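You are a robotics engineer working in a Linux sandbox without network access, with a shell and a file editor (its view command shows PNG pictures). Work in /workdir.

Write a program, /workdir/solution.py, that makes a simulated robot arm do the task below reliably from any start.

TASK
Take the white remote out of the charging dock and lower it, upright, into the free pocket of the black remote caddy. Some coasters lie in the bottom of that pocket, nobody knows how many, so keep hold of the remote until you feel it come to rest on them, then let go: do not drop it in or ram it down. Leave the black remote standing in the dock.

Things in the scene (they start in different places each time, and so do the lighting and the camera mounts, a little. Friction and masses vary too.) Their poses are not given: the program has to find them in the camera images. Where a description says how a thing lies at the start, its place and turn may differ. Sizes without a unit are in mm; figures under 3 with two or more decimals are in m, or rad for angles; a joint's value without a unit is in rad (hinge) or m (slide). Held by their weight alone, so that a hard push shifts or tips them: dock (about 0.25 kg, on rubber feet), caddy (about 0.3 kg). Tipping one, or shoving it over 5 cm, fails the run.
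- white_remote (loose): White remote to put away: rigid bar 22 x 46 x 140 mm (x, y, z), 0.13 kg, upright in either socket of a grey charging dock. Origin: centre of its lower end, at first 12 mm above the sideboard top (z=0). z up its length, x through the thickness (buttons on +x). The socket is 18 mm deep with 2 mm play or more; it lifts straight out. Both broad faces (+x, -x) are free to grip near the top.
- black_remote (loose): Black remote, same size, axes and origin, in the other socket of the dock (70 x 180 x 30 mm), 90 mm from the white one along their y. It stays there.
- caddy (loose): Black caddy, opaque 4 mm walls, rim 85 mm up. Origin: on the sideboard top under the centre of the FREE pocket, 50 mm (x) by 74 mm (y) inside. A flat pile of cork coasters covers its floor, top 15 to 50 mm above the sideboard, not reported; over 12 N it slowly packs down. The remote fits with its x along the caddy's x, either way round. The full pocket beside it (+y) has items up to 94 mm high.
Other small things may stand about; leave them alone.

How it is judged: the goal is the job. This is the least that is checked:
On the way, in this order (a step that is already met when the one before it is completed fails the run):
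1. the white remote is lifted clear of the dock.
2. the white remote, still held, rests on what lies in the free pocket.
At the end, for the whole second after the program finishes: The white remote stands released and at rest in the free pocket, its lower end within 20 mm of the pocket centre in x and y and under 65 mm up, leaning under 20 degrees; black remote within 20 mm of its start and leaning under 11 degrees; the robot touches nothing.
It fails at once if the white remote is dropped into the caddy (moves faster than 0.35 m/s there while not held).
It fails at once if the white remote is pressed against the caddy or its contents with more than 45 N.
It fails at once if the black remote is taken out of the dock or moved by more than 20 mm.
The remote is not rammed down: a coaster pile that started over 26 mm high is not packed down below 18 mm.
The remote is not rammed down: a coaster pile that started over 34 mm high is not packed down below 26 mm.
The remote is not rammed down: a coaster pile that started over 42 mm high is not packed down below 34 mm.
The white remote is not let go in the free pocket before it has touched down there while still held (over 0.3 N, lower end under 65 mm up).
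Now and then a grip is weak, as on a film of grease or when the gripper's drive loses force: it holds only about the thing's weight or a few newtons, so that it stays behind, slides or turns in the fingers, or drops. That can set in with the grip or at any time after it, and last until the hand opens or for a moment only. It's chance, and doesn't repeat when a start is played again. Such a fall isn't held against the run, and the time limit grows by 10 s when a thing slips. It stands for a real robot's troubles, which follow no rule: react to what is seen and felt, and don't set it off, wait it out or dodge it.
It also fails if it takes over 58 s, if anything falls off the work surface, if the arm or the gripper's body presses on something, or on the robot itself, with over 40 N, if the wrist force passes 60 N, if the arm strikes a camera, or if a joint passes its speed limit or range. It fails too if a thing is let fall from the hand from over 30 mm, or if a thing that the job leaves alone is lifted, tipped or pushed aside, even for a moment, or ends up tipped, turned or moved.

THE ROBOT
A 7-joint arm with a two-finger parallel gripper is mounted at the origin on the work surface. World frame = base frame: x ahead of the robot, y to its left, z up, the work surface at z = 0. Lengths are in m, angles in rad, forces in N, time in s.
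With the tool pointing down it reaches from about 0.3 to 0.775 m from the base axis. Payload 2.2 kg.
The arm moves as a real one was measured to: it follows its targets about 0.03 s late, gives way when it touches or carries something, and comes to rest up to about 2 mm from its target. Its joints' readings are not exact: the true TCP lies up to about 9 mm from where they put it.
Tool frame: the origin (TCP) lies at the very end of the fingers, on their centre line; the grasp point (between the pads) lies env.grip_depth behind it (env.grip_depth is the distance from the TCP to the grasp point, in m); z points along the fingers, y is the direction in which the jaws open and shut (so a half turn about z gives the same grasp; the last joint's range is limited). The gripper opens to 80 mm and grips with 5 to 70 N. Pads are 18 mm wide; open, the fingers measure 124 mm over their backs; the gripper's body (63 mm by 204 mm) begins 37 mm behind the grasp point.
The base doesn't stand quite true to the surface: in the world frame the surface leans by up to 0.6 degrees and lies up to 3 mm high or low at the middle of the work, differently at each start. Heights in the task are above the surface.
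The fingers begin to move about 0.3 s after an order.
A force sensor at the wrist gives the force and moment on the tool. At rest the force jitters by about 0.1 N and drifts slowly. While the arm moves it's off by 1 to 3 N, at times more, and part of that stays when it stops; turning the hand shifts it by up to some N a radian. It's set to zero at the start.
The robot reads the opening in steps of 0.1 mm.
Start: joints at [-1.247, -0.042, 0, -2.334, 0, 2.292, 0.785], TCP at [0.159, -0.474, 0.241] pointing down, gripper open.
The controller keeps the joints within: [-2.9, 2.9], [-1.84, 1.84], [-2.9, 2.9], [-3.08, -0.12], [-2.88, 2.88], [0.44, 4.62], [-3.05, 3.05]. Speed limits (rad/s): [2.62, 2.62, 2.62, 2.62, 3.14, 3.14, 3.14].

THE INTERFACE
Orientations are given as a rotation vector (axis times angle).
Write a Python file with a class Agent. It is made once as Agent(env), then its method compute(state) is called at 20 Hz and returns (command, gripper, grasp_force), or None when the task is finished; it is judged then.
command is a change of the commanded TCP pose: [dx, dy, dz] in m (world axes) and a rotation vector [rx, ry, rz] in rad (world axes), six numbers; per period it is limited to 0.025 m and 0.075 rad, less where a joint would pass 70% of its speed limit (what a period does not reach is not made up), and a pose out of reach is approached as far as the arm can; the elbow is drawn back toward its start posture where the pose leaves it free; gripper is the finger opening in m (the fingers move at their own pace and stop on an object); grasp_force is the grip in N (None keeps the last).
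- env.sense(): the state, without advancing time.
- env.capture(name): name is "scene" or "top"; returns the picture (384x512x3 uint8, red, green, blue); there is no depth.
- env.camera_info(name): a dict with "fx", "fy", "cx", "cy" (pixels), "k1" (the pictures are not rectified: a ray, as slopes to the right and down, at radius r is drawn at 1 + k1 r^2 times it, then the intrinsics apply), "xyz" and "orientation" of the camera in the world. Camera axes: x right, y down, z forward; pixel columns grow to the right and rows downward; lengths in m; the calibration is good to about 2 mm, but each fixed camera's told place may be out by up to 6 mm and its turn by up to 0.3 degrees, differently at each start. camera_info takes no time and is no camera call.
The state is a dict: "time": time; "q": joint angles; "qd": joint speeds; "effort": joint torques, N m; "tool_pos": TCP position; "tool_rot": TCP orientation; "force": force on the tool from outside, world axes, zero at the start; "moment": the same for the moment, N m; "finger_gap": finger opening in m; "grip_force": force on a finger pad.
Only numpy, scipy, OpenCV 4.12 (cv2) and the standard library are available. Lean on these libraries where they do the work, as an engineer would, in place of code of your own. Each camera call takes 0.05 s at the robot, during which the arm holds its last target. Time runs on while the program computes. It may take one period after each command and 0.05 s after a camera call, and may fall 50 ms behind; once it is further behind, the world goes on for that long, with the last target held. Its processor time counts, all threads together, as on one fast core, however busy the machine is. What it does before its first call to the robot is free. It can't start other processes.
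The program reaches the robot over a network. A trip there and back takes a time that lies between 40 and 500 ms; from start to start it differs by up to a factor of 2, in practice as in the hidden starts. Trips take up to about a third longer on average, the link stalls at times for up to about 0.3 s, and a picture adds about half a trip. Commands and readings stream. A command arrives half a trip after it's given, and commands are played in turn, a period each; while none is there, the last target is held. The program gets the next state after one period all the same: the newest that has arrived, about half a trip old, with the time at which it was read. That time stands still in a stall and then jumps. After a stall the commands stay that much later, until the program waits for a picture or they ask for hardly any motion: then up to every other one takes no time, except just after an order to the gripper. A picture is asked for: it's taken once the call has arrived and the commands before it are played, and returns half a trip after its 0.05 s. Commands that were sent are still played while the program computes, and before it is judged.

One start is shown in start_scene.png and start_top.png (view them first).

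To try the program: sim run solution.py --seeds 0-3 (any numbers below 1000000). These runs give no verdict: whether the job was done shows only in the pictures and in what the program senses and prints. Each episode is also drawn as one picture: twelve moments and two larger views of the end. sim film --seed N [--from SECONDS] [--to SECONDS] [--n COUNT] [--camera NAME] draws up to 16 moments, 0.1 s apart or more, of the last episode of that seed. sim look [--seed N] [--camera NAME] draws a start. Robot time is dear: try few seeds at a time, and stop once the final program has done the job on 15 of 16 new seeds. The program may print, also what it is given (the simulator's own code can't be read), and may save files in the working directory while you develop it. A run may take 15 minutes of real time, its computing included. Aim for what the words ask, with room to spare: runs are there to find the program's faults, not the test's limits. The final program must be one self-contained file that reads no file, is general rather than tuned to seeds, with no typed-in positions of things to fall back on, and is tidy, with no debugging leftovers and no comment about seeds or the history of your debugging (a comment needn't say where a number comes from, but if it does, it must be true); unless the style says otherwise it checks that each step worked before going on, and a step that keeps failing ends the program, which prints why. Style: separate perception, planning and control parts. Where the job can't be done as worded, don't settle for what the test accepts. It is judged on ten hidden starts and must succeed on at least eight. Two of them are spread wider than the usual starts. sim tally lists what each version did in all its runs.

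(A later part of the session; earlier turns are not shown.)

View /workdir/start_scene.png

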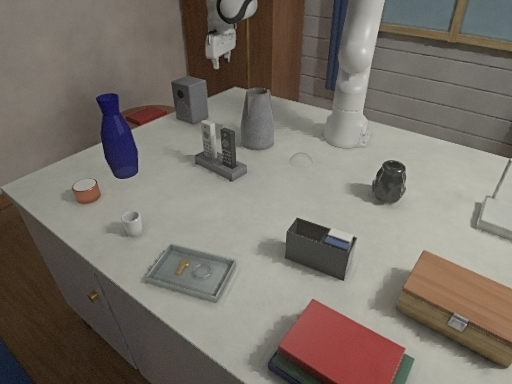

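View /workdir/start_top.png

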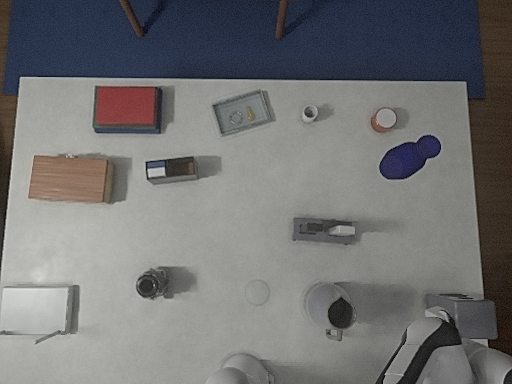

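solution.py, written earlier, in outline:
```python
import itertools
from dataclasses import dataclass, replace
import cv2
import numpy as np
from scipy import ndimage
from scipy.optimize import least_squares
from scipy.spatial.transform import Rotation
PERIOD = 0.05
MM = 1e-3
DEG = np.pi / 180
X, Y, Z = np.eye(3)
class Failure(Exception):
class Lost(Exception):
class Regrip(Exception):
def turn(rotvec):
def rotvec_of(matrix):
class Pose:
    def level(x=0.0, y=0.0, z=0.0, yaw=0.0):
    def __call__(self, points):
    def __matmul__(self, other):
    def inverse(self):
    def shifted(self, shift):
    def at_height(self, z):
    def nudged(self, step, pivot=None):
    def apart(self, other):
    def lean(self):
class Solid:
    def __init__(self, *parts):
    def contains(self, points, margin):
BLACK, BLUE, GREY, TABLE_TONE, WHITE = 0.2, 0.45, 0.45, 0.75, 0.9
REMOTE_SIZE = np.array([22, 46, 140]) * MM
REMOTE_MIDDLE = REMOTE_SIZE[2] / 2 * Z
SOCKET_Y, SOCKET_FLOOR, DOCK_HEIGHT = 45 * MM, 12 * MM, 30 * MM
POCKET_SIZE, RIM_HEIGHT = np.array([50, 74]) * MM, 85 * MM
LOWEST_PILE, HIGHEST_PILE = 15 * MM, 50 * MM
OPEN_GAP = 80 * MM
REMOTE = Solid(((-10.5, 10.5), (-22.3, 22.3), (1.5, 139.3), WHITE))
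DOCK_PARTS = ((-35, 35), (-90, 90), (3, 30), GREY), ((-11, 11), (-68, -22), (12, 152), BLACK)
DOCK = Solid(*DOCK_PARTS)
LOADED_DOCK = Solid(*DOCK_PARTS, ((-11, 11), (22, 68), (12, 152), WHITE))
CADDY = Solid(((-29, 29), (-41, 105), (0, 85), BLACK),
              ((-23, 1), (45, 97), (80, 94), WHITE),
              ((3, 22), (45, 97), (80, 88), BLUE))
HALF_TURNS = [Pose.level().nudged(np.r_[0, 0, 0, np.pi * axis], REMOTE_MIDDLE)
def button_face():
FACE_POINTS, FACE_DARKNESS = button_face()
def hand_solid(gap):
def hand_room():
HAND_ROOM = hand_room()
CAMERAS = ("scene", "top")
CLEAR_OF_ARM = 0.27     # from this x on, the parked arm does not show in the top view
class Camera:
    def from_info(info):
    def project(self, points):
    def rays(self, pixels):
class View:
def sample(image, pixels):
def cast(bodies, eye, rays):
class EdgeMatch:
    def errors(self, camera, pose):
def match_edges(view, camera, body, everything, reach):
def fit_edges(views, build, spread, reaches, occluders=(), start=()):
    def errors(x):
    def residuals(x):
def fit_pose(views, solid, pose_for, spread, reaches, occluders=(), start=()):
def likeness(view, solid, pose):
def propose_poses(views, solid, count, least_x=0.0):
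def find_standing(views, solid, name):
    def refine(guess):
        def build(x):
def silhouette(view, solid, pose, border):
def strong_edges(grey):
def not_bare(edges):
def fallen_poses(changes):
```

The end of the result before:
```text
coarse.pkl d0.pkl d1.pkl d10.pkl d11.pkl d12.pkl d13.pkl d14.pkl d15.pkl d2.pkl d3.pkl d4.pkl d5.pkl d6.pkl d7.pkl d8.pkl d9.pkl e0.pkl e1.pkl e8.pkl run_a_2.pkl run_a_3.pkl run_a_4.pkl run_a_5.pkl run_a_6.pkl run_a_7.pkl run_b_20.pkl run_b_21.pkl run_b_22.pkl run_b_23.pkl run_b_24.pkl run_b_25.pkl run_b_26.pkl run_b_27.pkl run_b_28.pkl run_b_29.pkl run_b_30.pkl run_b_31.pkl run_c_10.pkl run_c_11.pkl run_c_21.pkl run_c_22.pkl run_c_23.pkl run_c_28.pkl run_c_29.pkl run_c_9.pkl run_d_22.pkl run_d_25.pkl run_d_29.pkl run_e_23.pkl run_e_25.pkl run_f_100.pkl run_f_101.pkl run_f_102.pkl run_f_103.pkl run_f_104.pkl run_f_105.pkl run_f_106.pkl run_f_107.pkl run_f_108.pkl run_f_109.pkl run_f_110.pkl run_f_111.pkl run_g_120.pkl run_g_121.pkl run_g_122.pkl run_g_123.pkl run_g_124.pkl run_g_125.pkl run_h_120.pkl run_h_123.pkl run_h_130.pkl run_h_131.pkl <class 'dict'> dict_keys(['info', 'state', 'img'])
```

```bash
cd /workdir && cat > dev/t20.py <<'E'
import sys,pickle,glob,re,numpy as np,cv2
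sys.path.insert(0,'.')
import solution as S
starts={}
for f in glob.glob('data/d[0-9]*.pkl'):
    d=pickle.load(open(f,'rb')); starts[int(re.findall(r'\d+',f)[0])]=(d['info'],[d['img'][n] for n in S.CAMERAS])
for f in glob.glob('data/run_*.pkl'):
    d=pickle.load(open(f,'rb')); starts[int(re.findall(r'\d+',f)[-1])]=(d['info'],[d['pics'][0][1],d['pics'][1][1]])
Q=[]
_max=max
def spy(*a,**k):
    if k.get('key') and len(a)==1 and isinstance(a[0],map):
        l=sorted(a[0],key=k['key']); b=l[-1]
        far=[x[1] for x in l if x[0].apart(b[0])[0]>0.02 or x[0].apart(b[0])[1]>0.3]
        Q.append((round(b[1],2),round(_max(far,default=0),2))); return b
    return _max(*a,**k)
S.max=spy
tiles=[]
q0=np.array([-1.247,-0.042,0,-2.334,0,2.292,0.785])
for seed in sorted(starts):
    info,pics=starts[seed]; Q.clear()
    P=S.Perception([S.Camera.from_info(info[n]) for n in S.CAMERAS],pics)
    pl=S.Planner(P,0.009); plan=pl.grasp(q0,True)
    inh=plan.pick.inverse()@P.remote
    goal=P.caddy@plan.seat.at_height(S.LOW_CARRY)@inh.inverse()
    path=S.swing_path(plan.pick.at_height(goal.p[2]),goal,plan.joints,1,2)
    cl=_max(pl.clutter(t) for t in [plan.pick,*path,goal.at_height(0.12)])
    print(seed,Q,'dock',P.dock.p[:2].round(2),'caddy',P.caddy.p[:2].round(2),'tilt %.0f'%(S.tilt(plan.pick)/S.DEG),'clutter %.2f'%cl,flush=True)
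    tiles.append(cv2.resize(pics[1],(256,192),interpolation=cv2.INTER_AREA))
while len(tiles)%7: tiles.append(tiles[0]*0)
cv2.imwrite('pics/sheet.png',np.vstack([np.hstack(tiles[i:i+7]) for i in range(0,len(tiles),7)])[...,::-1])
E
python dev/t20.py
```

```text
Traceback (most recent call last):
  File "/workdir/dev/t20.py", line 22, in <module>
    P=S.Perception([S.Camera.from_info(info[n]) for n in S.CAMERAS],pics)
  File "/workdir/solution.py", line 444, in __init__
    views = self.views(pictures)
  File "/workdir/solution.py", line 475, in views
    return [View(camera, cv2.GaussianBlur(picture.mean(2, dtype=np.float32), (0, 0), 0.6))
                                          ^^^^^^^^^^^^
AttributeError: 'list' object has no attribute 'mean'
```

```bash
cd /workdir && sed -i "s/\[d\['img'\]\[n\] for n in S.CAMERAS\]/[d['img'][n][0] for n in S.CAMERAS]/" dev/t20.py && python dev/t20.py
```

```text
0 [(np.float64(0.25), np.float64(0.13)), (np.float64(0.57), np.float64(0.16))] dock [0.52 0.27] caddy [ 0.59 -0.26] tilt 1 clutter 0.34
1 [(np.float64(0.43), np.float64(0.18)), (np.float64(0.58), np.float64(0.13))] dock [ 0.44 -0.12] caddy [0.52 0.31] tilt 1 clutter 0.34
2 [(np.float64(0.39), np.float64(0.13)), (np.float64(0.54), np.float64(0.15))] dock [0.55 0.14] caddy [ 0.47 -0.27] tilt 0 clutter 0.31
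3 [(np.float64(0.4), np.float64(0.13)), (np.float64(0.52), np.float64(0.14))] dock [ 0.56 -0.23] caddy [0.57 0.08] tilt 0 clutter 0.63
4 [(np.float64(0.39), np.float64(0.2)), (np.float64(0.57), np.float64(0.16))] dock [0.54 0.12] caddy [ 0.65 -0.12] tilt 0 clutter 0.35
5 [(np.float64(0.45), np.float64(0.12)), (np.float64(0.53), np.float64(0.11))] dock [ 0.43 -0.14] caddy [0.56 0.17] tilt 0 clutter 0.19
6 [(np.float64(0.25), np.float64(0.13)), (np.float64(0.53), np.float64(0.14))] dock [0.61 0.28] caddy [ 0.52 -0.12] tilt 0 clutter 5.79
7 [(np.float64(0.48), np.float64(0.14)), (np.float64(0.57), np.float64(0.17))] dock [ 0.53 -0.1 ] caddy [0.54 0.24] tilt 0 clutter 0.56
8 [(np.float64(0.31), np.float64(0.11)), (np.float64(0.54), np.float64(0.18))] dock [0.48 0.25] caddy [ 0.52 -0.23] tilt 0 clutter 0.49
9 [(np.float64(0.4), np.float64(0.12)), (np.float64(0.56), np.float64(0.13))] dock [ 0.65 -0.09] caddy [0.49 0.21] tilt 1 clutter 0.49
10 [(np.float64(0.34), np.float64(0.13)), (np.float64(0.57), np.float64(0.19))] dock [0.57 0.16] caddy [ 0.5 -0.2] tilt 0 clutter 0.20
11 [(np.float64(0.34), np.float64(0.15)), (np.float64(0.59), np.float64(0.16))] dock [0.58 0.25] caddy [ 0.36 -0.24] tilt 0 clutter 8.06
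12 [(np.float64(0.45), np.float64(0.16)), (np.float64(0.6), np.float64(0.04))] dock [ 0.57 -0.13] caddy [0.52 0.3 ] tilt 1 clutter 0.88
13 [(np.float64(0.48), np.float64(0.13)), (np.float64(0.54), np.float64(0.19))] dock [ 0.39 -0.13] caddy [0.62 0.25] tilt 0 clutter 0.97
14 [(np.float64(0.42), np.float64(0.17)), (np.float64(0.55), np.float64(0.15))] dock [ 0.58 -0.24] caddy [0.6  0.24] tilt 0 clutter 0.78
15 [(np.float64(0.37), np.float64(0.13)), (np.float64(0.59), np.float64(0.09))] dock [0.51 0.12] caddy [ 0.51 -0.12] tilt 0 clutter 0.13
20 [(np.float64(0.42), np.float64(0.13)), (np.float64(0.58), np.float64(0.19))] dock [ 0.42 -0.26] caddy [0.54 0.1 ] tilt 0 clutter 0.31
21 [(np.float64(0.34), np.float64(0.12)), (np.float64(0.57), np.float64(0.14))] dock [0.61 0.23] caddy [ 0.62 -0.21] tilt 0 clutter 0.48
22 [(np.float64(0.43), np.float64(0.16)), (np.float64(0.51), np.float64(0.16))] dock [ 0.63 -0.12] caddy [0.44 0.22] tilt 0 clutter 0.31
23 [(np.float64(0.3), np.float64(0.15)), (np.float64(0.56), np.float64(0.15))] dock [0.54 0.29] caddy [ 0.61 -0.19] tilt 0 clutter 2.30
24 [(np.float64(0.44), np.float64(0.1)), (np.float64(0.51), np.float64(0.22))] dock [ 0.6  -0.19] caddy [0.6  0.27] tilt 0 clutter 0.84
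25 [(np.float64(0.35), np.float64(0.12)), (np.float64(0.62), np.float64(0.19))] dock [0.57 0.1 ] caddy [ 0.48 -0.32] tilt 1 clutter 0.02
26 [(np.float64(0.4), np.float64(0.11)), (np.float64(0.56), np.float64(0.16))] dock [0.48 0.12] caddy [ 0.6  -0.26] tilt 0 clutter 2.24
27 [(np.float64(0.4), np.float64(0.12)), (np.float64(0.52), np.float64(0.1))] dock [ 0.65 -0.06] caddy [0.47 0.09] tilt 0 clutter 0.21
28 [(np.float64(0.32), np.float64(0.16)), (np.float64(0.53), np.float64(0.15))] dock [0.57 0.17] caddy [ 0.56 -0.14] tilt 0 clutter 0.28
29 [(np.float64(0.36), np.float64(0.13)), (np.float64(0.55), np.float64(0.17))] dock [0.57 0.21] caddy [ 0.57 -0.33] tilt 1 clutter 3.49
30 [(np.float64(0.42), np.float64(0.14)), (np.float64(0.6), np.float64(0.18))] dock [0.45 0.11] caddy [ 0.65 -0.19] tilt 0 clutter 0.74
31 [(np.float64(0.42), np.float64(0.13)), (np.float64(0.54), np.float64(0.03))] dock [ 0.65 -0.35] caddy [0.64 0.09] tilt 0 clutter 4.84
100 [(np.float64(0.39), np.float64(0.13)), (np.float64(0.56), np.float64(0.13))] dock [0.6  0.18] caddy [ 0.69 -0.17] tilt 0 clutter 0.20
101 [(np.float64(0.42), np.float64(0.17)), (np.float64(0.55), np.float64(0.11))] dock [ 0.4  -0.26] caddy [0.62 0.11] tilt 0 clutter 0.67
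102 [(np.float64(0.34), np.float64(0.14)), (np.float64(0.58), np.float64(0.18))] dock [0.41 0.14] caddy [ 0.56 -0.11] tilt 0 clutter 0.16
103 [(np.float64(0.52), np.float64(0.14)), (np.float64(0.52), np.float64(0.18))] dock [ 0.48 -0.12] caddy [0.52 0.14] tilt 0 clutter 0.49
104 [(np.float64(0.41), np.float64(0.14)), (np.float64(0.64), np.float64(0.11))] dock [0.55 0.18] caddy [ 0.53 -0.18] tilt 0 clutter 0.23
105 [(np.float64(0.25), np.float64(0.17)), (np.float64(0.45), np.float64(0.17))] dock [0.5  0.17] caddy [ 0.56 -0.21] tilt 0 clutter 0.52
106 [(np.float64(0.47), np.float64(0.14)), (np.float64(0.54), np.float64(0.12))] dock [ 0.62 -0.16] caddy [0.54 0.15] tilt 0 clutter 0.16
107 [(np.float64(0.34), np.float64(0.13)), (np.float64(0.58), np.float64(0.04))] dock [0.54 0.18] caddy [ 0.47 -0.2 ] tilt 1 clutter 0.32
108 [(np.float64(0.41), np.float64(0.13)), (np.float64(0.56), np.float64(0.16))] dock [0.58 0.12] caddy [ 0.59 -0.34] tilt 0 clutter 3.67
109 [(np.float64(0.44), np.float64(0.12)), (np.float64(0.54), np.float64(0.18))] dock [ 0.52 -0.14] caddy [0.63 0.15] tilt 1 clutter 0.91
110 [(np.float64(0.48), np.float64(0.12)), (np.float64(0.54), np.float64(0.11))] dock [ 0.41 -0.21] caddy [0.59 0.12] tilt 0 clutter 1.21
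111 [(np.float64(0.41), np.float64(0.16)), (np.float64(0.57), np.float64(0.15))] dock [0.5  0.18] caddy [ 0.48 -0.18] tilt 0 clutter 0.34
120 [(np.float64(0.37), np.float64(0.12)), (np.float64(0.6), np.float64(0.16))] dock [0.63 0.25] caddy [ 0.57 -0.09] tilt 1 clutter 0.17
121 [(np.float64(0.39), np.float64(0.14)), (np.float64(0.54), np.float64(0.14))] dock [0.59 0.08] caddy [ 0.53 -0.22] tilt 0 clutter 0.62
122 [(np.float64(0.39), np.float64(0.12)), (np.float64(0.5), np.float64(0.07))] dock [0.54 0.08] caddy [ 0.46 -0.15] tilt 0 clutter 0.14
123 [(np.float64(0.51), np.float64(0.14)), (np.float64(0.6), np.float64(0.16))] dock [ 0.41 -0.21] caddy [0.43 0.16] tilt 0 clutter 0.02
124 [(np.float64(0.47), np.float64(0.19)), (np.float64(0.53), np.float64(0.16))] dock [ 0.47 -0.12] caddy [0.48 0.23] tilt 0 clutter 0.10
125 [(np.float64(0.34), np.float64(0.13)), (np.float64(0.58), np.float64(0.17))] dock [0.54 0.15] caddy [ 0.52 -0.28] tilt 0 clutter 0.36
130 [(np.float64(0.43), np.float64(0.14)), (np.float64(0.54), np.float64(0.13))] dock [ 0.63 -0.28] caddy [0.54 0.09] tilt 0 clutter 2.13
131 [(np.float64(0.36), np.float64(0.14)), (np.float64(0.55), np.float64(0.16))] dock [0.49 0.14] caddy [ 0.49 -0.26] tilt 0 clutter 0.08
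```

View /workdir/pics/sheet.png

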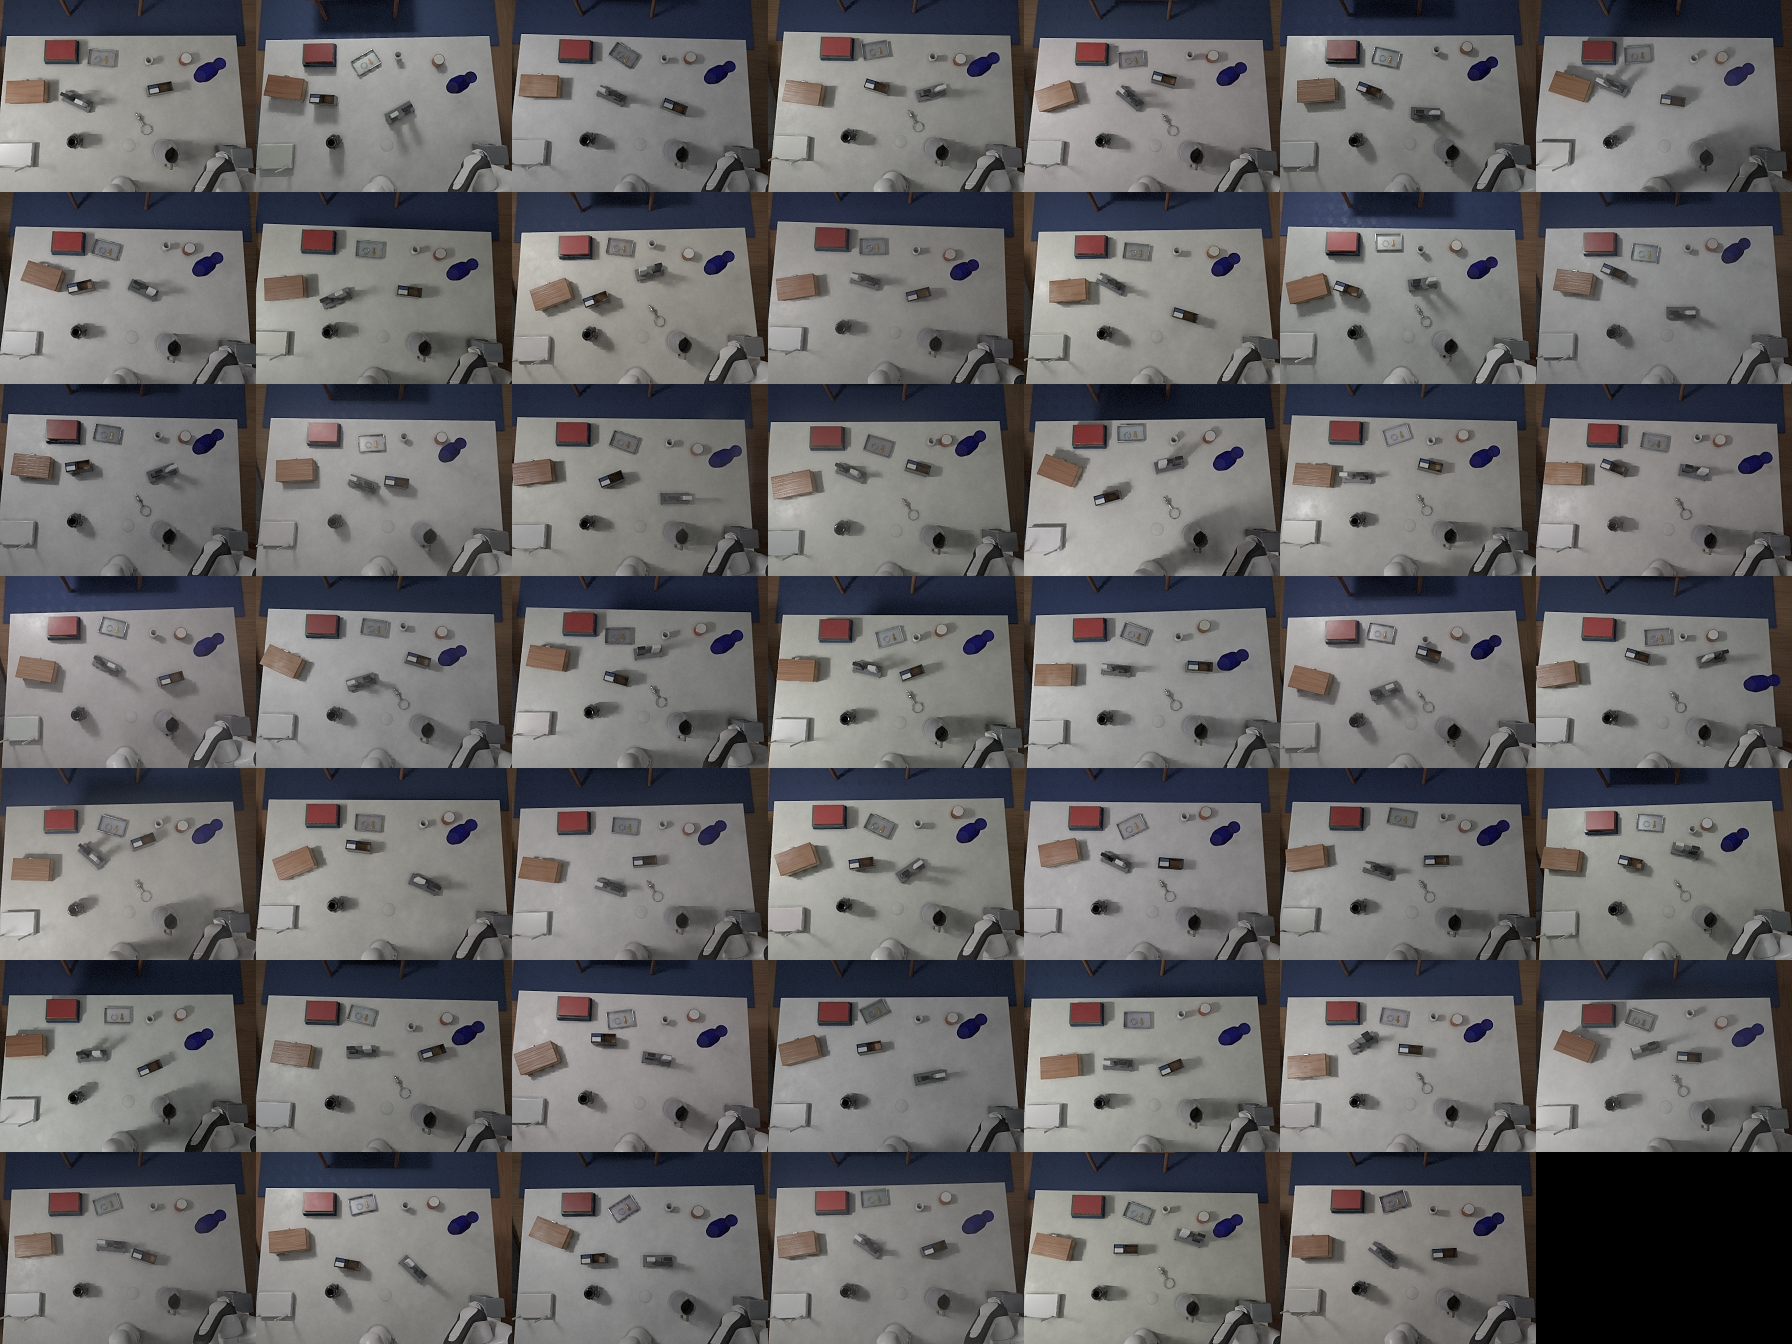

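```bash
cd /workdir && sim run solution.py --seeds 200-203
```

```text
seed 200: ran (27.28 s, 1.86 s of it while the program computed)
  peaks (forces smoothed over 0.04 s; joint_speed as a share of its limit): {'wrist_N': 6.14, 'joint_speed': 0.39}
  printed:
      8.5 s  remote gripped
     23.5 s  remote rests on the coasters, 30 mm up
     26.0 s  done: the remote stands (0, -1) mm from the pocket's centre and leans 0 degrees
seed 201: ran (32.04 s, 1.83 s of it while the program computed)
  peaks (forces smoothed over 0.04 s; joint_speed as a share of its limit): {'wrist_N': 7.19, 'joint_speed': 0.31}
  printed:
     10.4 s  remote gripped
     28.1 s  remote rests on the coasters, 19 mm up
     30.7 s  done: the remote stands (-1, -1) mm from the pocket's centre and leans 0 degrees
seed 202: ran (28.27 s, 1.84 s of it while the program computed)
  peaks (forces smoothed over 0.04 s; joint_speed as a share of its limit): {'wrist_N': 6.38, 'joint_speed': 0.41}
  printed:
      9.2 s  remote gripped
     24.4 s  remote rests on the coasters, 30 mm up
     26.9 s  done: the remote stands (-1, -1) mm from the pocket's centre and leans 1 degrees
seed 203: ran (31.83 s, 1.86 s of it while the program computed)
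  peaks (forces smoothed over 0.04 s; joint_speed as a share of its limit): {'wrist_N': 10.52, 'joint_speed': 0.45}
  printed:
     11.2 s  remote gripped
     28.0 s  remote rests on the coasters, 15 mm up
     30.5 s  done: the remote stands (0, 1) mm from the pocket's centre and leans 0 degrees
seed 200 drawn, picture: /workdir/pics/film_105_200.png
seed 201 drawn, picture: /workdir/pics/film_105_201.png
seed 202 drawn, picture: /workdir/pics/film_105_202.png
seed 203 drawn, picture: /workdir/pics/film_105_203.png
4 run
```

View /workdir/pics/film_105_203.png

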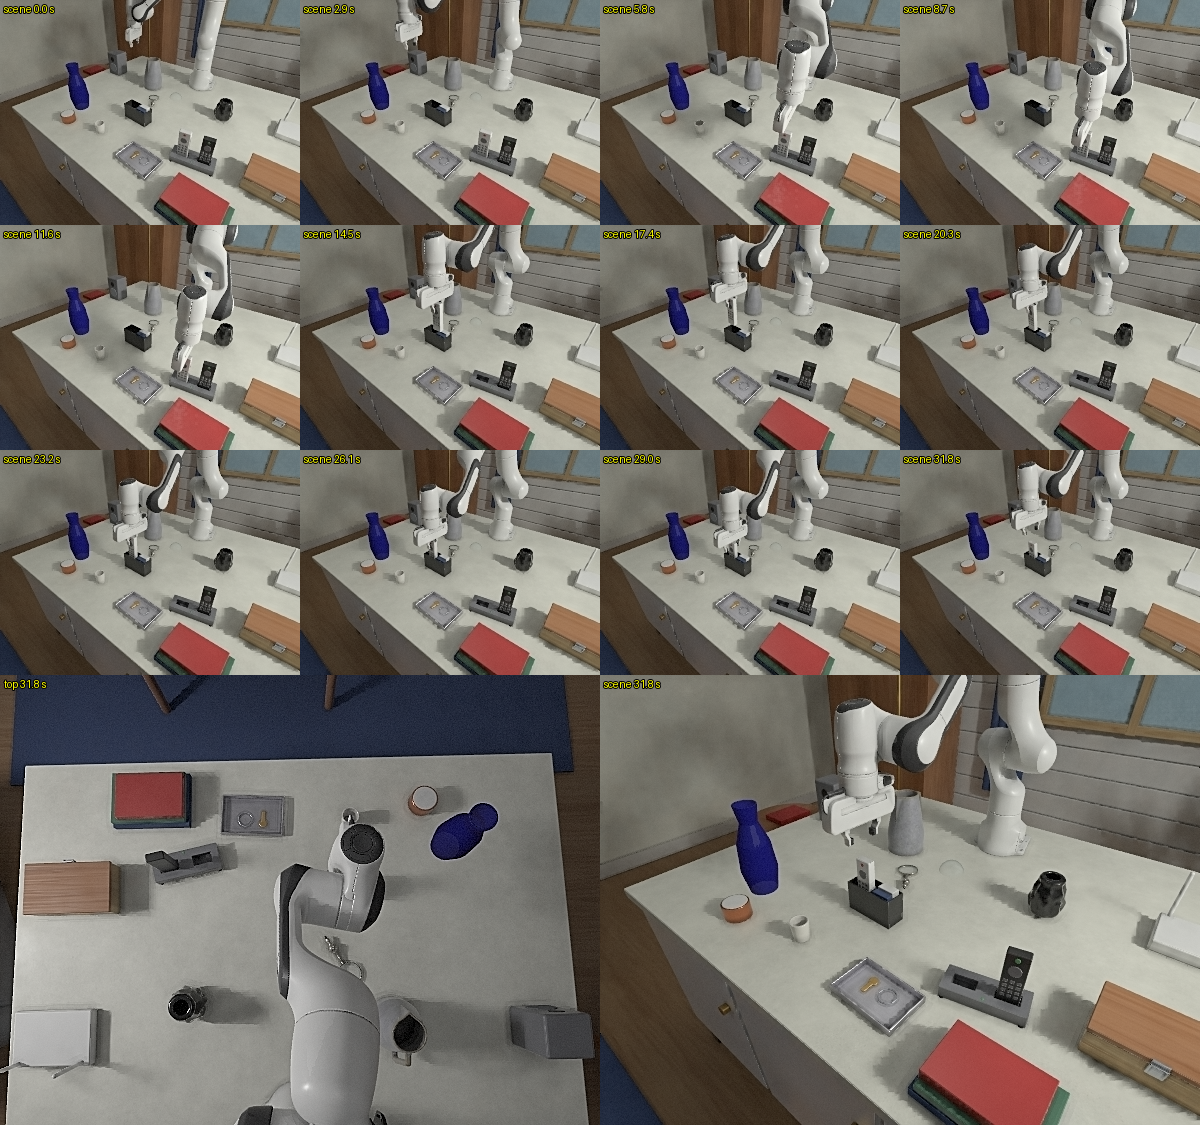

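```bash
cd /workdir && sim run solution.py --seeds 204-209 | sed 's/(forces smoothed.*limit)//'
```

```text
seed 204: ran (31.8 s, 1.8 s of it while the program computed)
  peaks : {'wrist_N': 4.99, 'joint_speed': 0.33}
  printed:
     10.2 s  remote gripped
     28.1 s  remote rests on the coasters, 20 mm up
     30.5 s  done: the remote stands (-1, 1) mm from the pocket's centre and leans 1 degrees
seed 205: ran (29.41 s, 1.8 s of it while the program computed)
  peaks : {'wrist_N': 5.94, 'joint_speed': 0.44}
  printed:
      9.7 s  remote gripped
     25.6 s  remote rests on the coasters, 25 mm up
     28.1 s  done: the remote stands (-1, 0) mm from the pocket's centre and leans 1 degrees
seed 206: ran (27.32 s, 1.79 s of it while the program computed)
  peaks : {'wrist_N': 4.25, 'joint_speed': 0.32}
  printed:
     10.4 s  remote gripped
     23.5 s  remote rests on the coasters, 32 mm up
     26.0 s  done: the remote stands (0, -1) mm from the pocket's centre and leans 0 degrees
seed 207: ran (26.14 s, 1.81 s of it while the program computed)
  peaks : {'wrist_N': 3.82, 'joint_speed': 0.38}
  printed:
      9.3 s  remote gripped
     22.3 s  remote rests on the coasters, 41 mm up
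     24.8 s  done: the remote stands (0, -2) mm from the pocket's centre and leans 1 degrees
seed 208: ran (31.65 s, 1.72 s of it while the program computed)
  peaks : {'wrist_N': 4.31, 'joint_speed': 0.32}
  printed:
      9.9 s  remote gripped
     27.5 s  remote rests on the coasters, 21 mm up
     30.3 s  done: the remote stands (-2, 0) mm from the pocket's centre and leans 0 degrees
seed 209: ran (28.85 s, 1.74 s of it while the program computed)
  peaks : {'wrist_N': 4.31, 'joint_speed': 0.33}
  printed:
      8.6 s  remote gripped
     24.9 s  remote rests on the coasters, 19 mm up
     27.5 s  done: the remote stands (1, -3) mm from the pocket's centre and leans 0 degrees
seed 204 drawn, picture: /workdir/pics/film_111_204.png
seed 205 drawn, picture: /workdir/pics/film_111_205.png
seed 206 drawn, picture: /workdir/pics/film_111_206.png
seed 207 drawn, picture: /workdir/pics/film_111_207.png
seed 208 drawn, picture: /workdir/pics/film_111_208.png
seed 209 drawn, picture: /workdir/pics/film_111_209.png
6 run
```

```bash
cd /workdir && sim run solution.py --seeds 210-215 | sed 's/(forces smoothed.*limit)//'
```

```text
seed 210: ran (26.52 s, 1.8 s of it while the program computed)
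  peaks : {'wrist_N': 6.03, 'joint_speed': 0.37}
  printed:
      8.2 s  remote gripped
     22.8 s  remote rests on the coasters, 28 mm up
     25.2 s  done: the remote stands (1, -3) mm from the pocket's centre and leans 0 degrees
seed 211: ran (28.33 s, 1.77 s of it while the program computed)
  peaks : {'wrist_N': 9.3, 'joint_speed': 0.4}
  printed:
     11.2 s  remote gripped
     24.4 s  remote rests on the coasters, 47 mm up
     27.0 s  done: the remote stands (-1, 0) mm from the pocket's centre and leans 0 degrees
seed 212: ran (26.22 s, 1.81 s of it while the program computed)
  peaks : {'wrist_N': 4.73, 'joint_speed': 0.33}
  printed:
      8.0 s  remote gripped
     22.4 s  remote rests on the coasters, 42 mm up
     24.9 s  done: the remote stands (1, -3) mm from the pocket's centre and leans 0 degrees
seed 213: ran (27.8 s, 1.93 s of it while the program computed)
  peaks : {'wrist_N': 4.3, 'joint_speed': 0.32}
  printed:
      9.2 s  remote gripped
     24.1 s  remote rests on the coasters, 26 mm up
     26.5 s  done: the remote stands (2, -3) mm from the pocket's centre and leans 1 degrees
seed 214: ran (27.85 s, 1.79 s of it while the program computed)
  peaks : {'wrist_N': 3.72, 'joint_speed': 0.33}
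  printed:
      9.2 s  remote gripped
     24.1 s  remote rests on the coasters, 24 mm up
     26.5 s  done: the remote stands (-1, -2) mm from the pocket's centre and leans 1 degrees
seed 215: ran (29.92 s, 1.83 s of it while the program computed)
  peaks : {'wrist_N': 3.58, 'joint_speed': 0.31}
  printed:
      9.6 s  remote gripped
     26.0 s  remote rests on the coasters, 16 mm up
     28.6 s  done: the remote stands (0, 1) mm from the pocket's centre and leans 1 degrees
seed 210 drawn, picture: /workdir/pics/film_117_210.png
seed 211 drawn, picture: /workdir/pics/film_117_211.png
seed 212 drawn, picture: /workdir/pics/film_117_212.png
seed 213 drawn, picture: /workdir/pics/film_117_213.png
seed 214 drawn, picture: /workdir/pics/film_117_214.png
seed 215 drawn, picture: /workdir/pics/film_117_215.png
6 run
```

```bash
cd /workdir && python - <<'E'
import cv2,glob,numpy as np
t=[]
for s in range(200,216):
    im=cv2.imread(glob.glob(f'pics/film_*_{s}.png')[0])[675+90:675+390,600+130:600+530].copy()
    cv2.putText(im,str(s),(5,20),0,0.7,(0,255,255),2); t.append(im)
cv2.imwrite('pics/ends.png',np.vstack([np.hstack(t[i:i+4]) for i in range(0,16,4)]))
E
sim tally | tail -4; grep -n -i -e seed -e debug -e 'open(' -e 'print(' solution.py
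```

View /workdir/pics/ends.png

```text
version 10, dev/logged.py: 12 runs, on seeds 100-111; peak wrist force 8 N, highest fall 0 mm, largest shift of a thing to be left alone 1 mm
version 11, dev/logged.py: 6 runs, on seeds 120-125; peak wrist force 28 N, highest fall 16 mm, largest shift of a thing to be left alone 1 mm
version 12, dev/logged.py: 4 runs, on seeds 120,123,130-131; peak wrist force 9 N, highest fall 15 mm, largest shift of a thing to be left alone 0 mm
version 13, solution.py as it stands: 16 runs, on seeds 200-215; peak wrist force 10 N, highest fall 0 mm, largest shift of a thing to be left alone 1 mm
649:def tool_to_joints(goal, seed=None):
656:    if seed is None:
657:        seed = np.array([np.arctan2(goal.p[1], goal.p[0]), 0.2, 0, -2.1, 0, 2.3, 0])
658:        twist = joints_to_tool(seed).R.T @ goal.R
659:        seed[6] = np.arctan2(twist[1, 0] - twist[0, 1], twist[0, 0] + twist[1, 1])
660:    fit = least_squares(residuals, np.clip(seed, low + 0.01, high - 0.01), bounds=(low, high),
1011:    def open(self, gap):
1061:        print(f"{self.arm.time:5.1f} s  {message}")
1242:        yield from arm.open(self.plan.gap)
```

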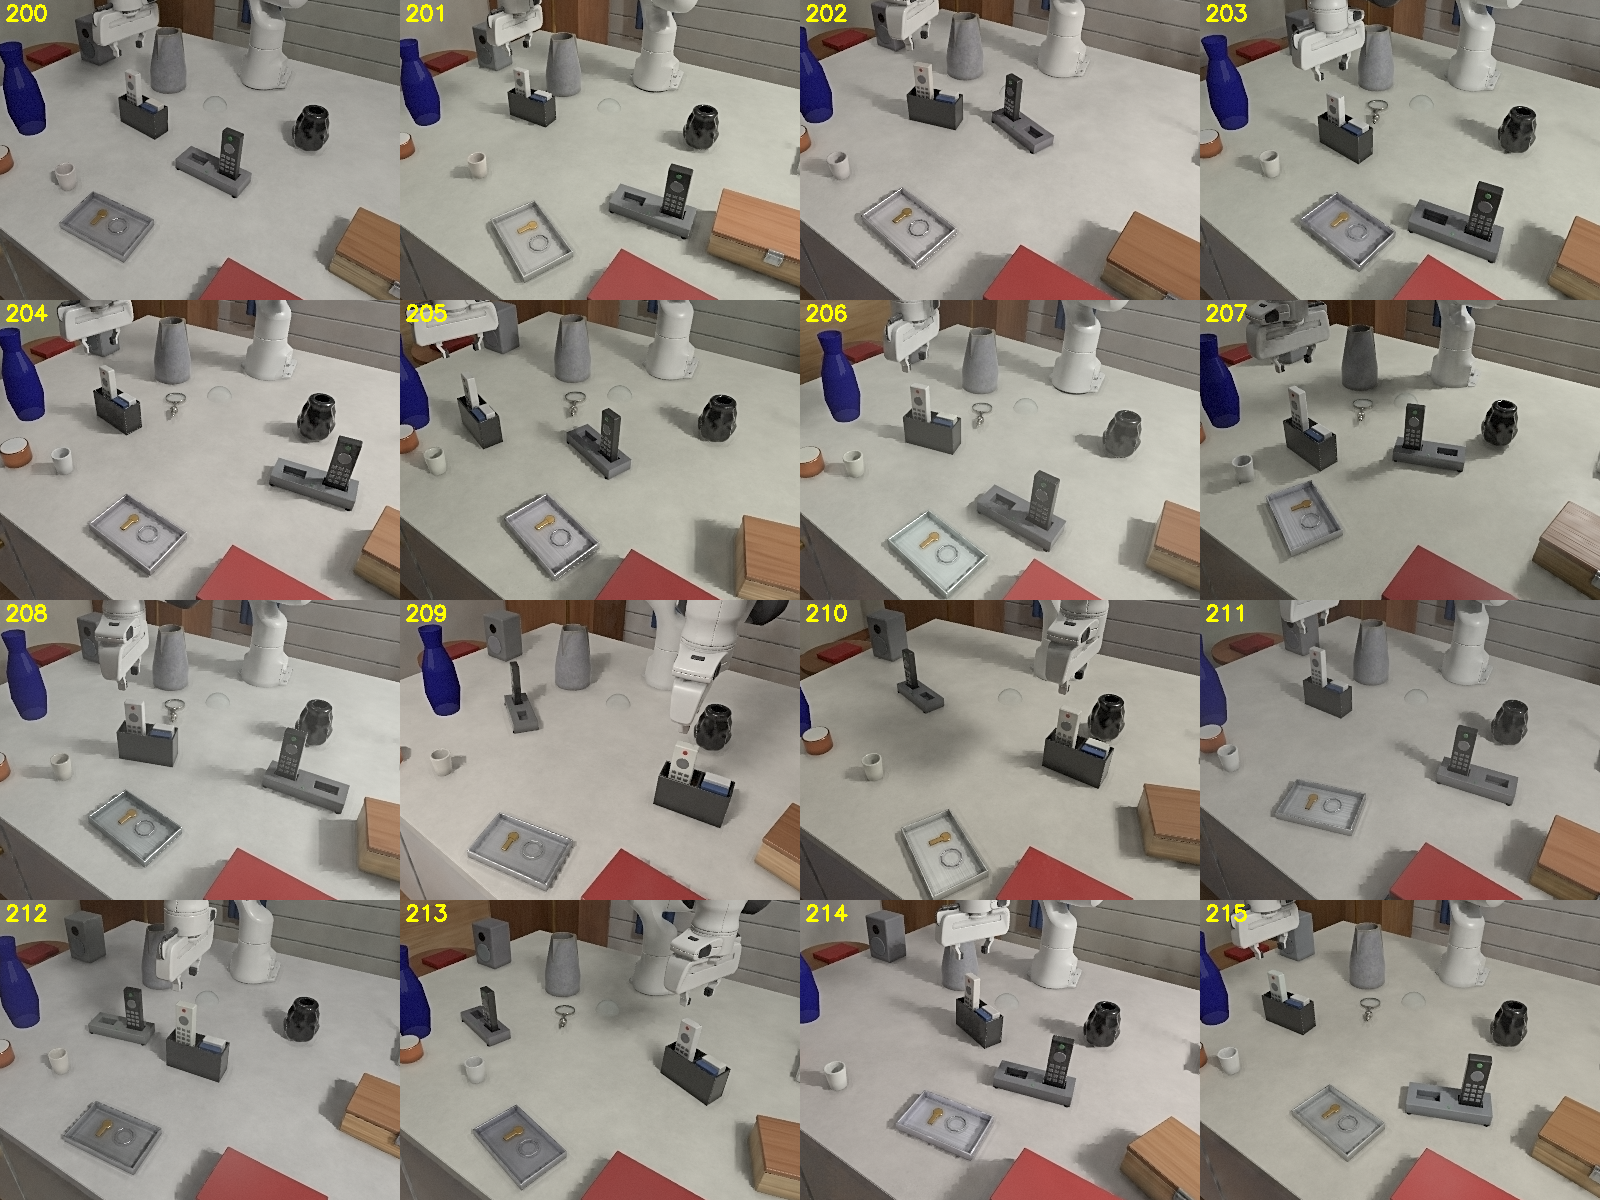

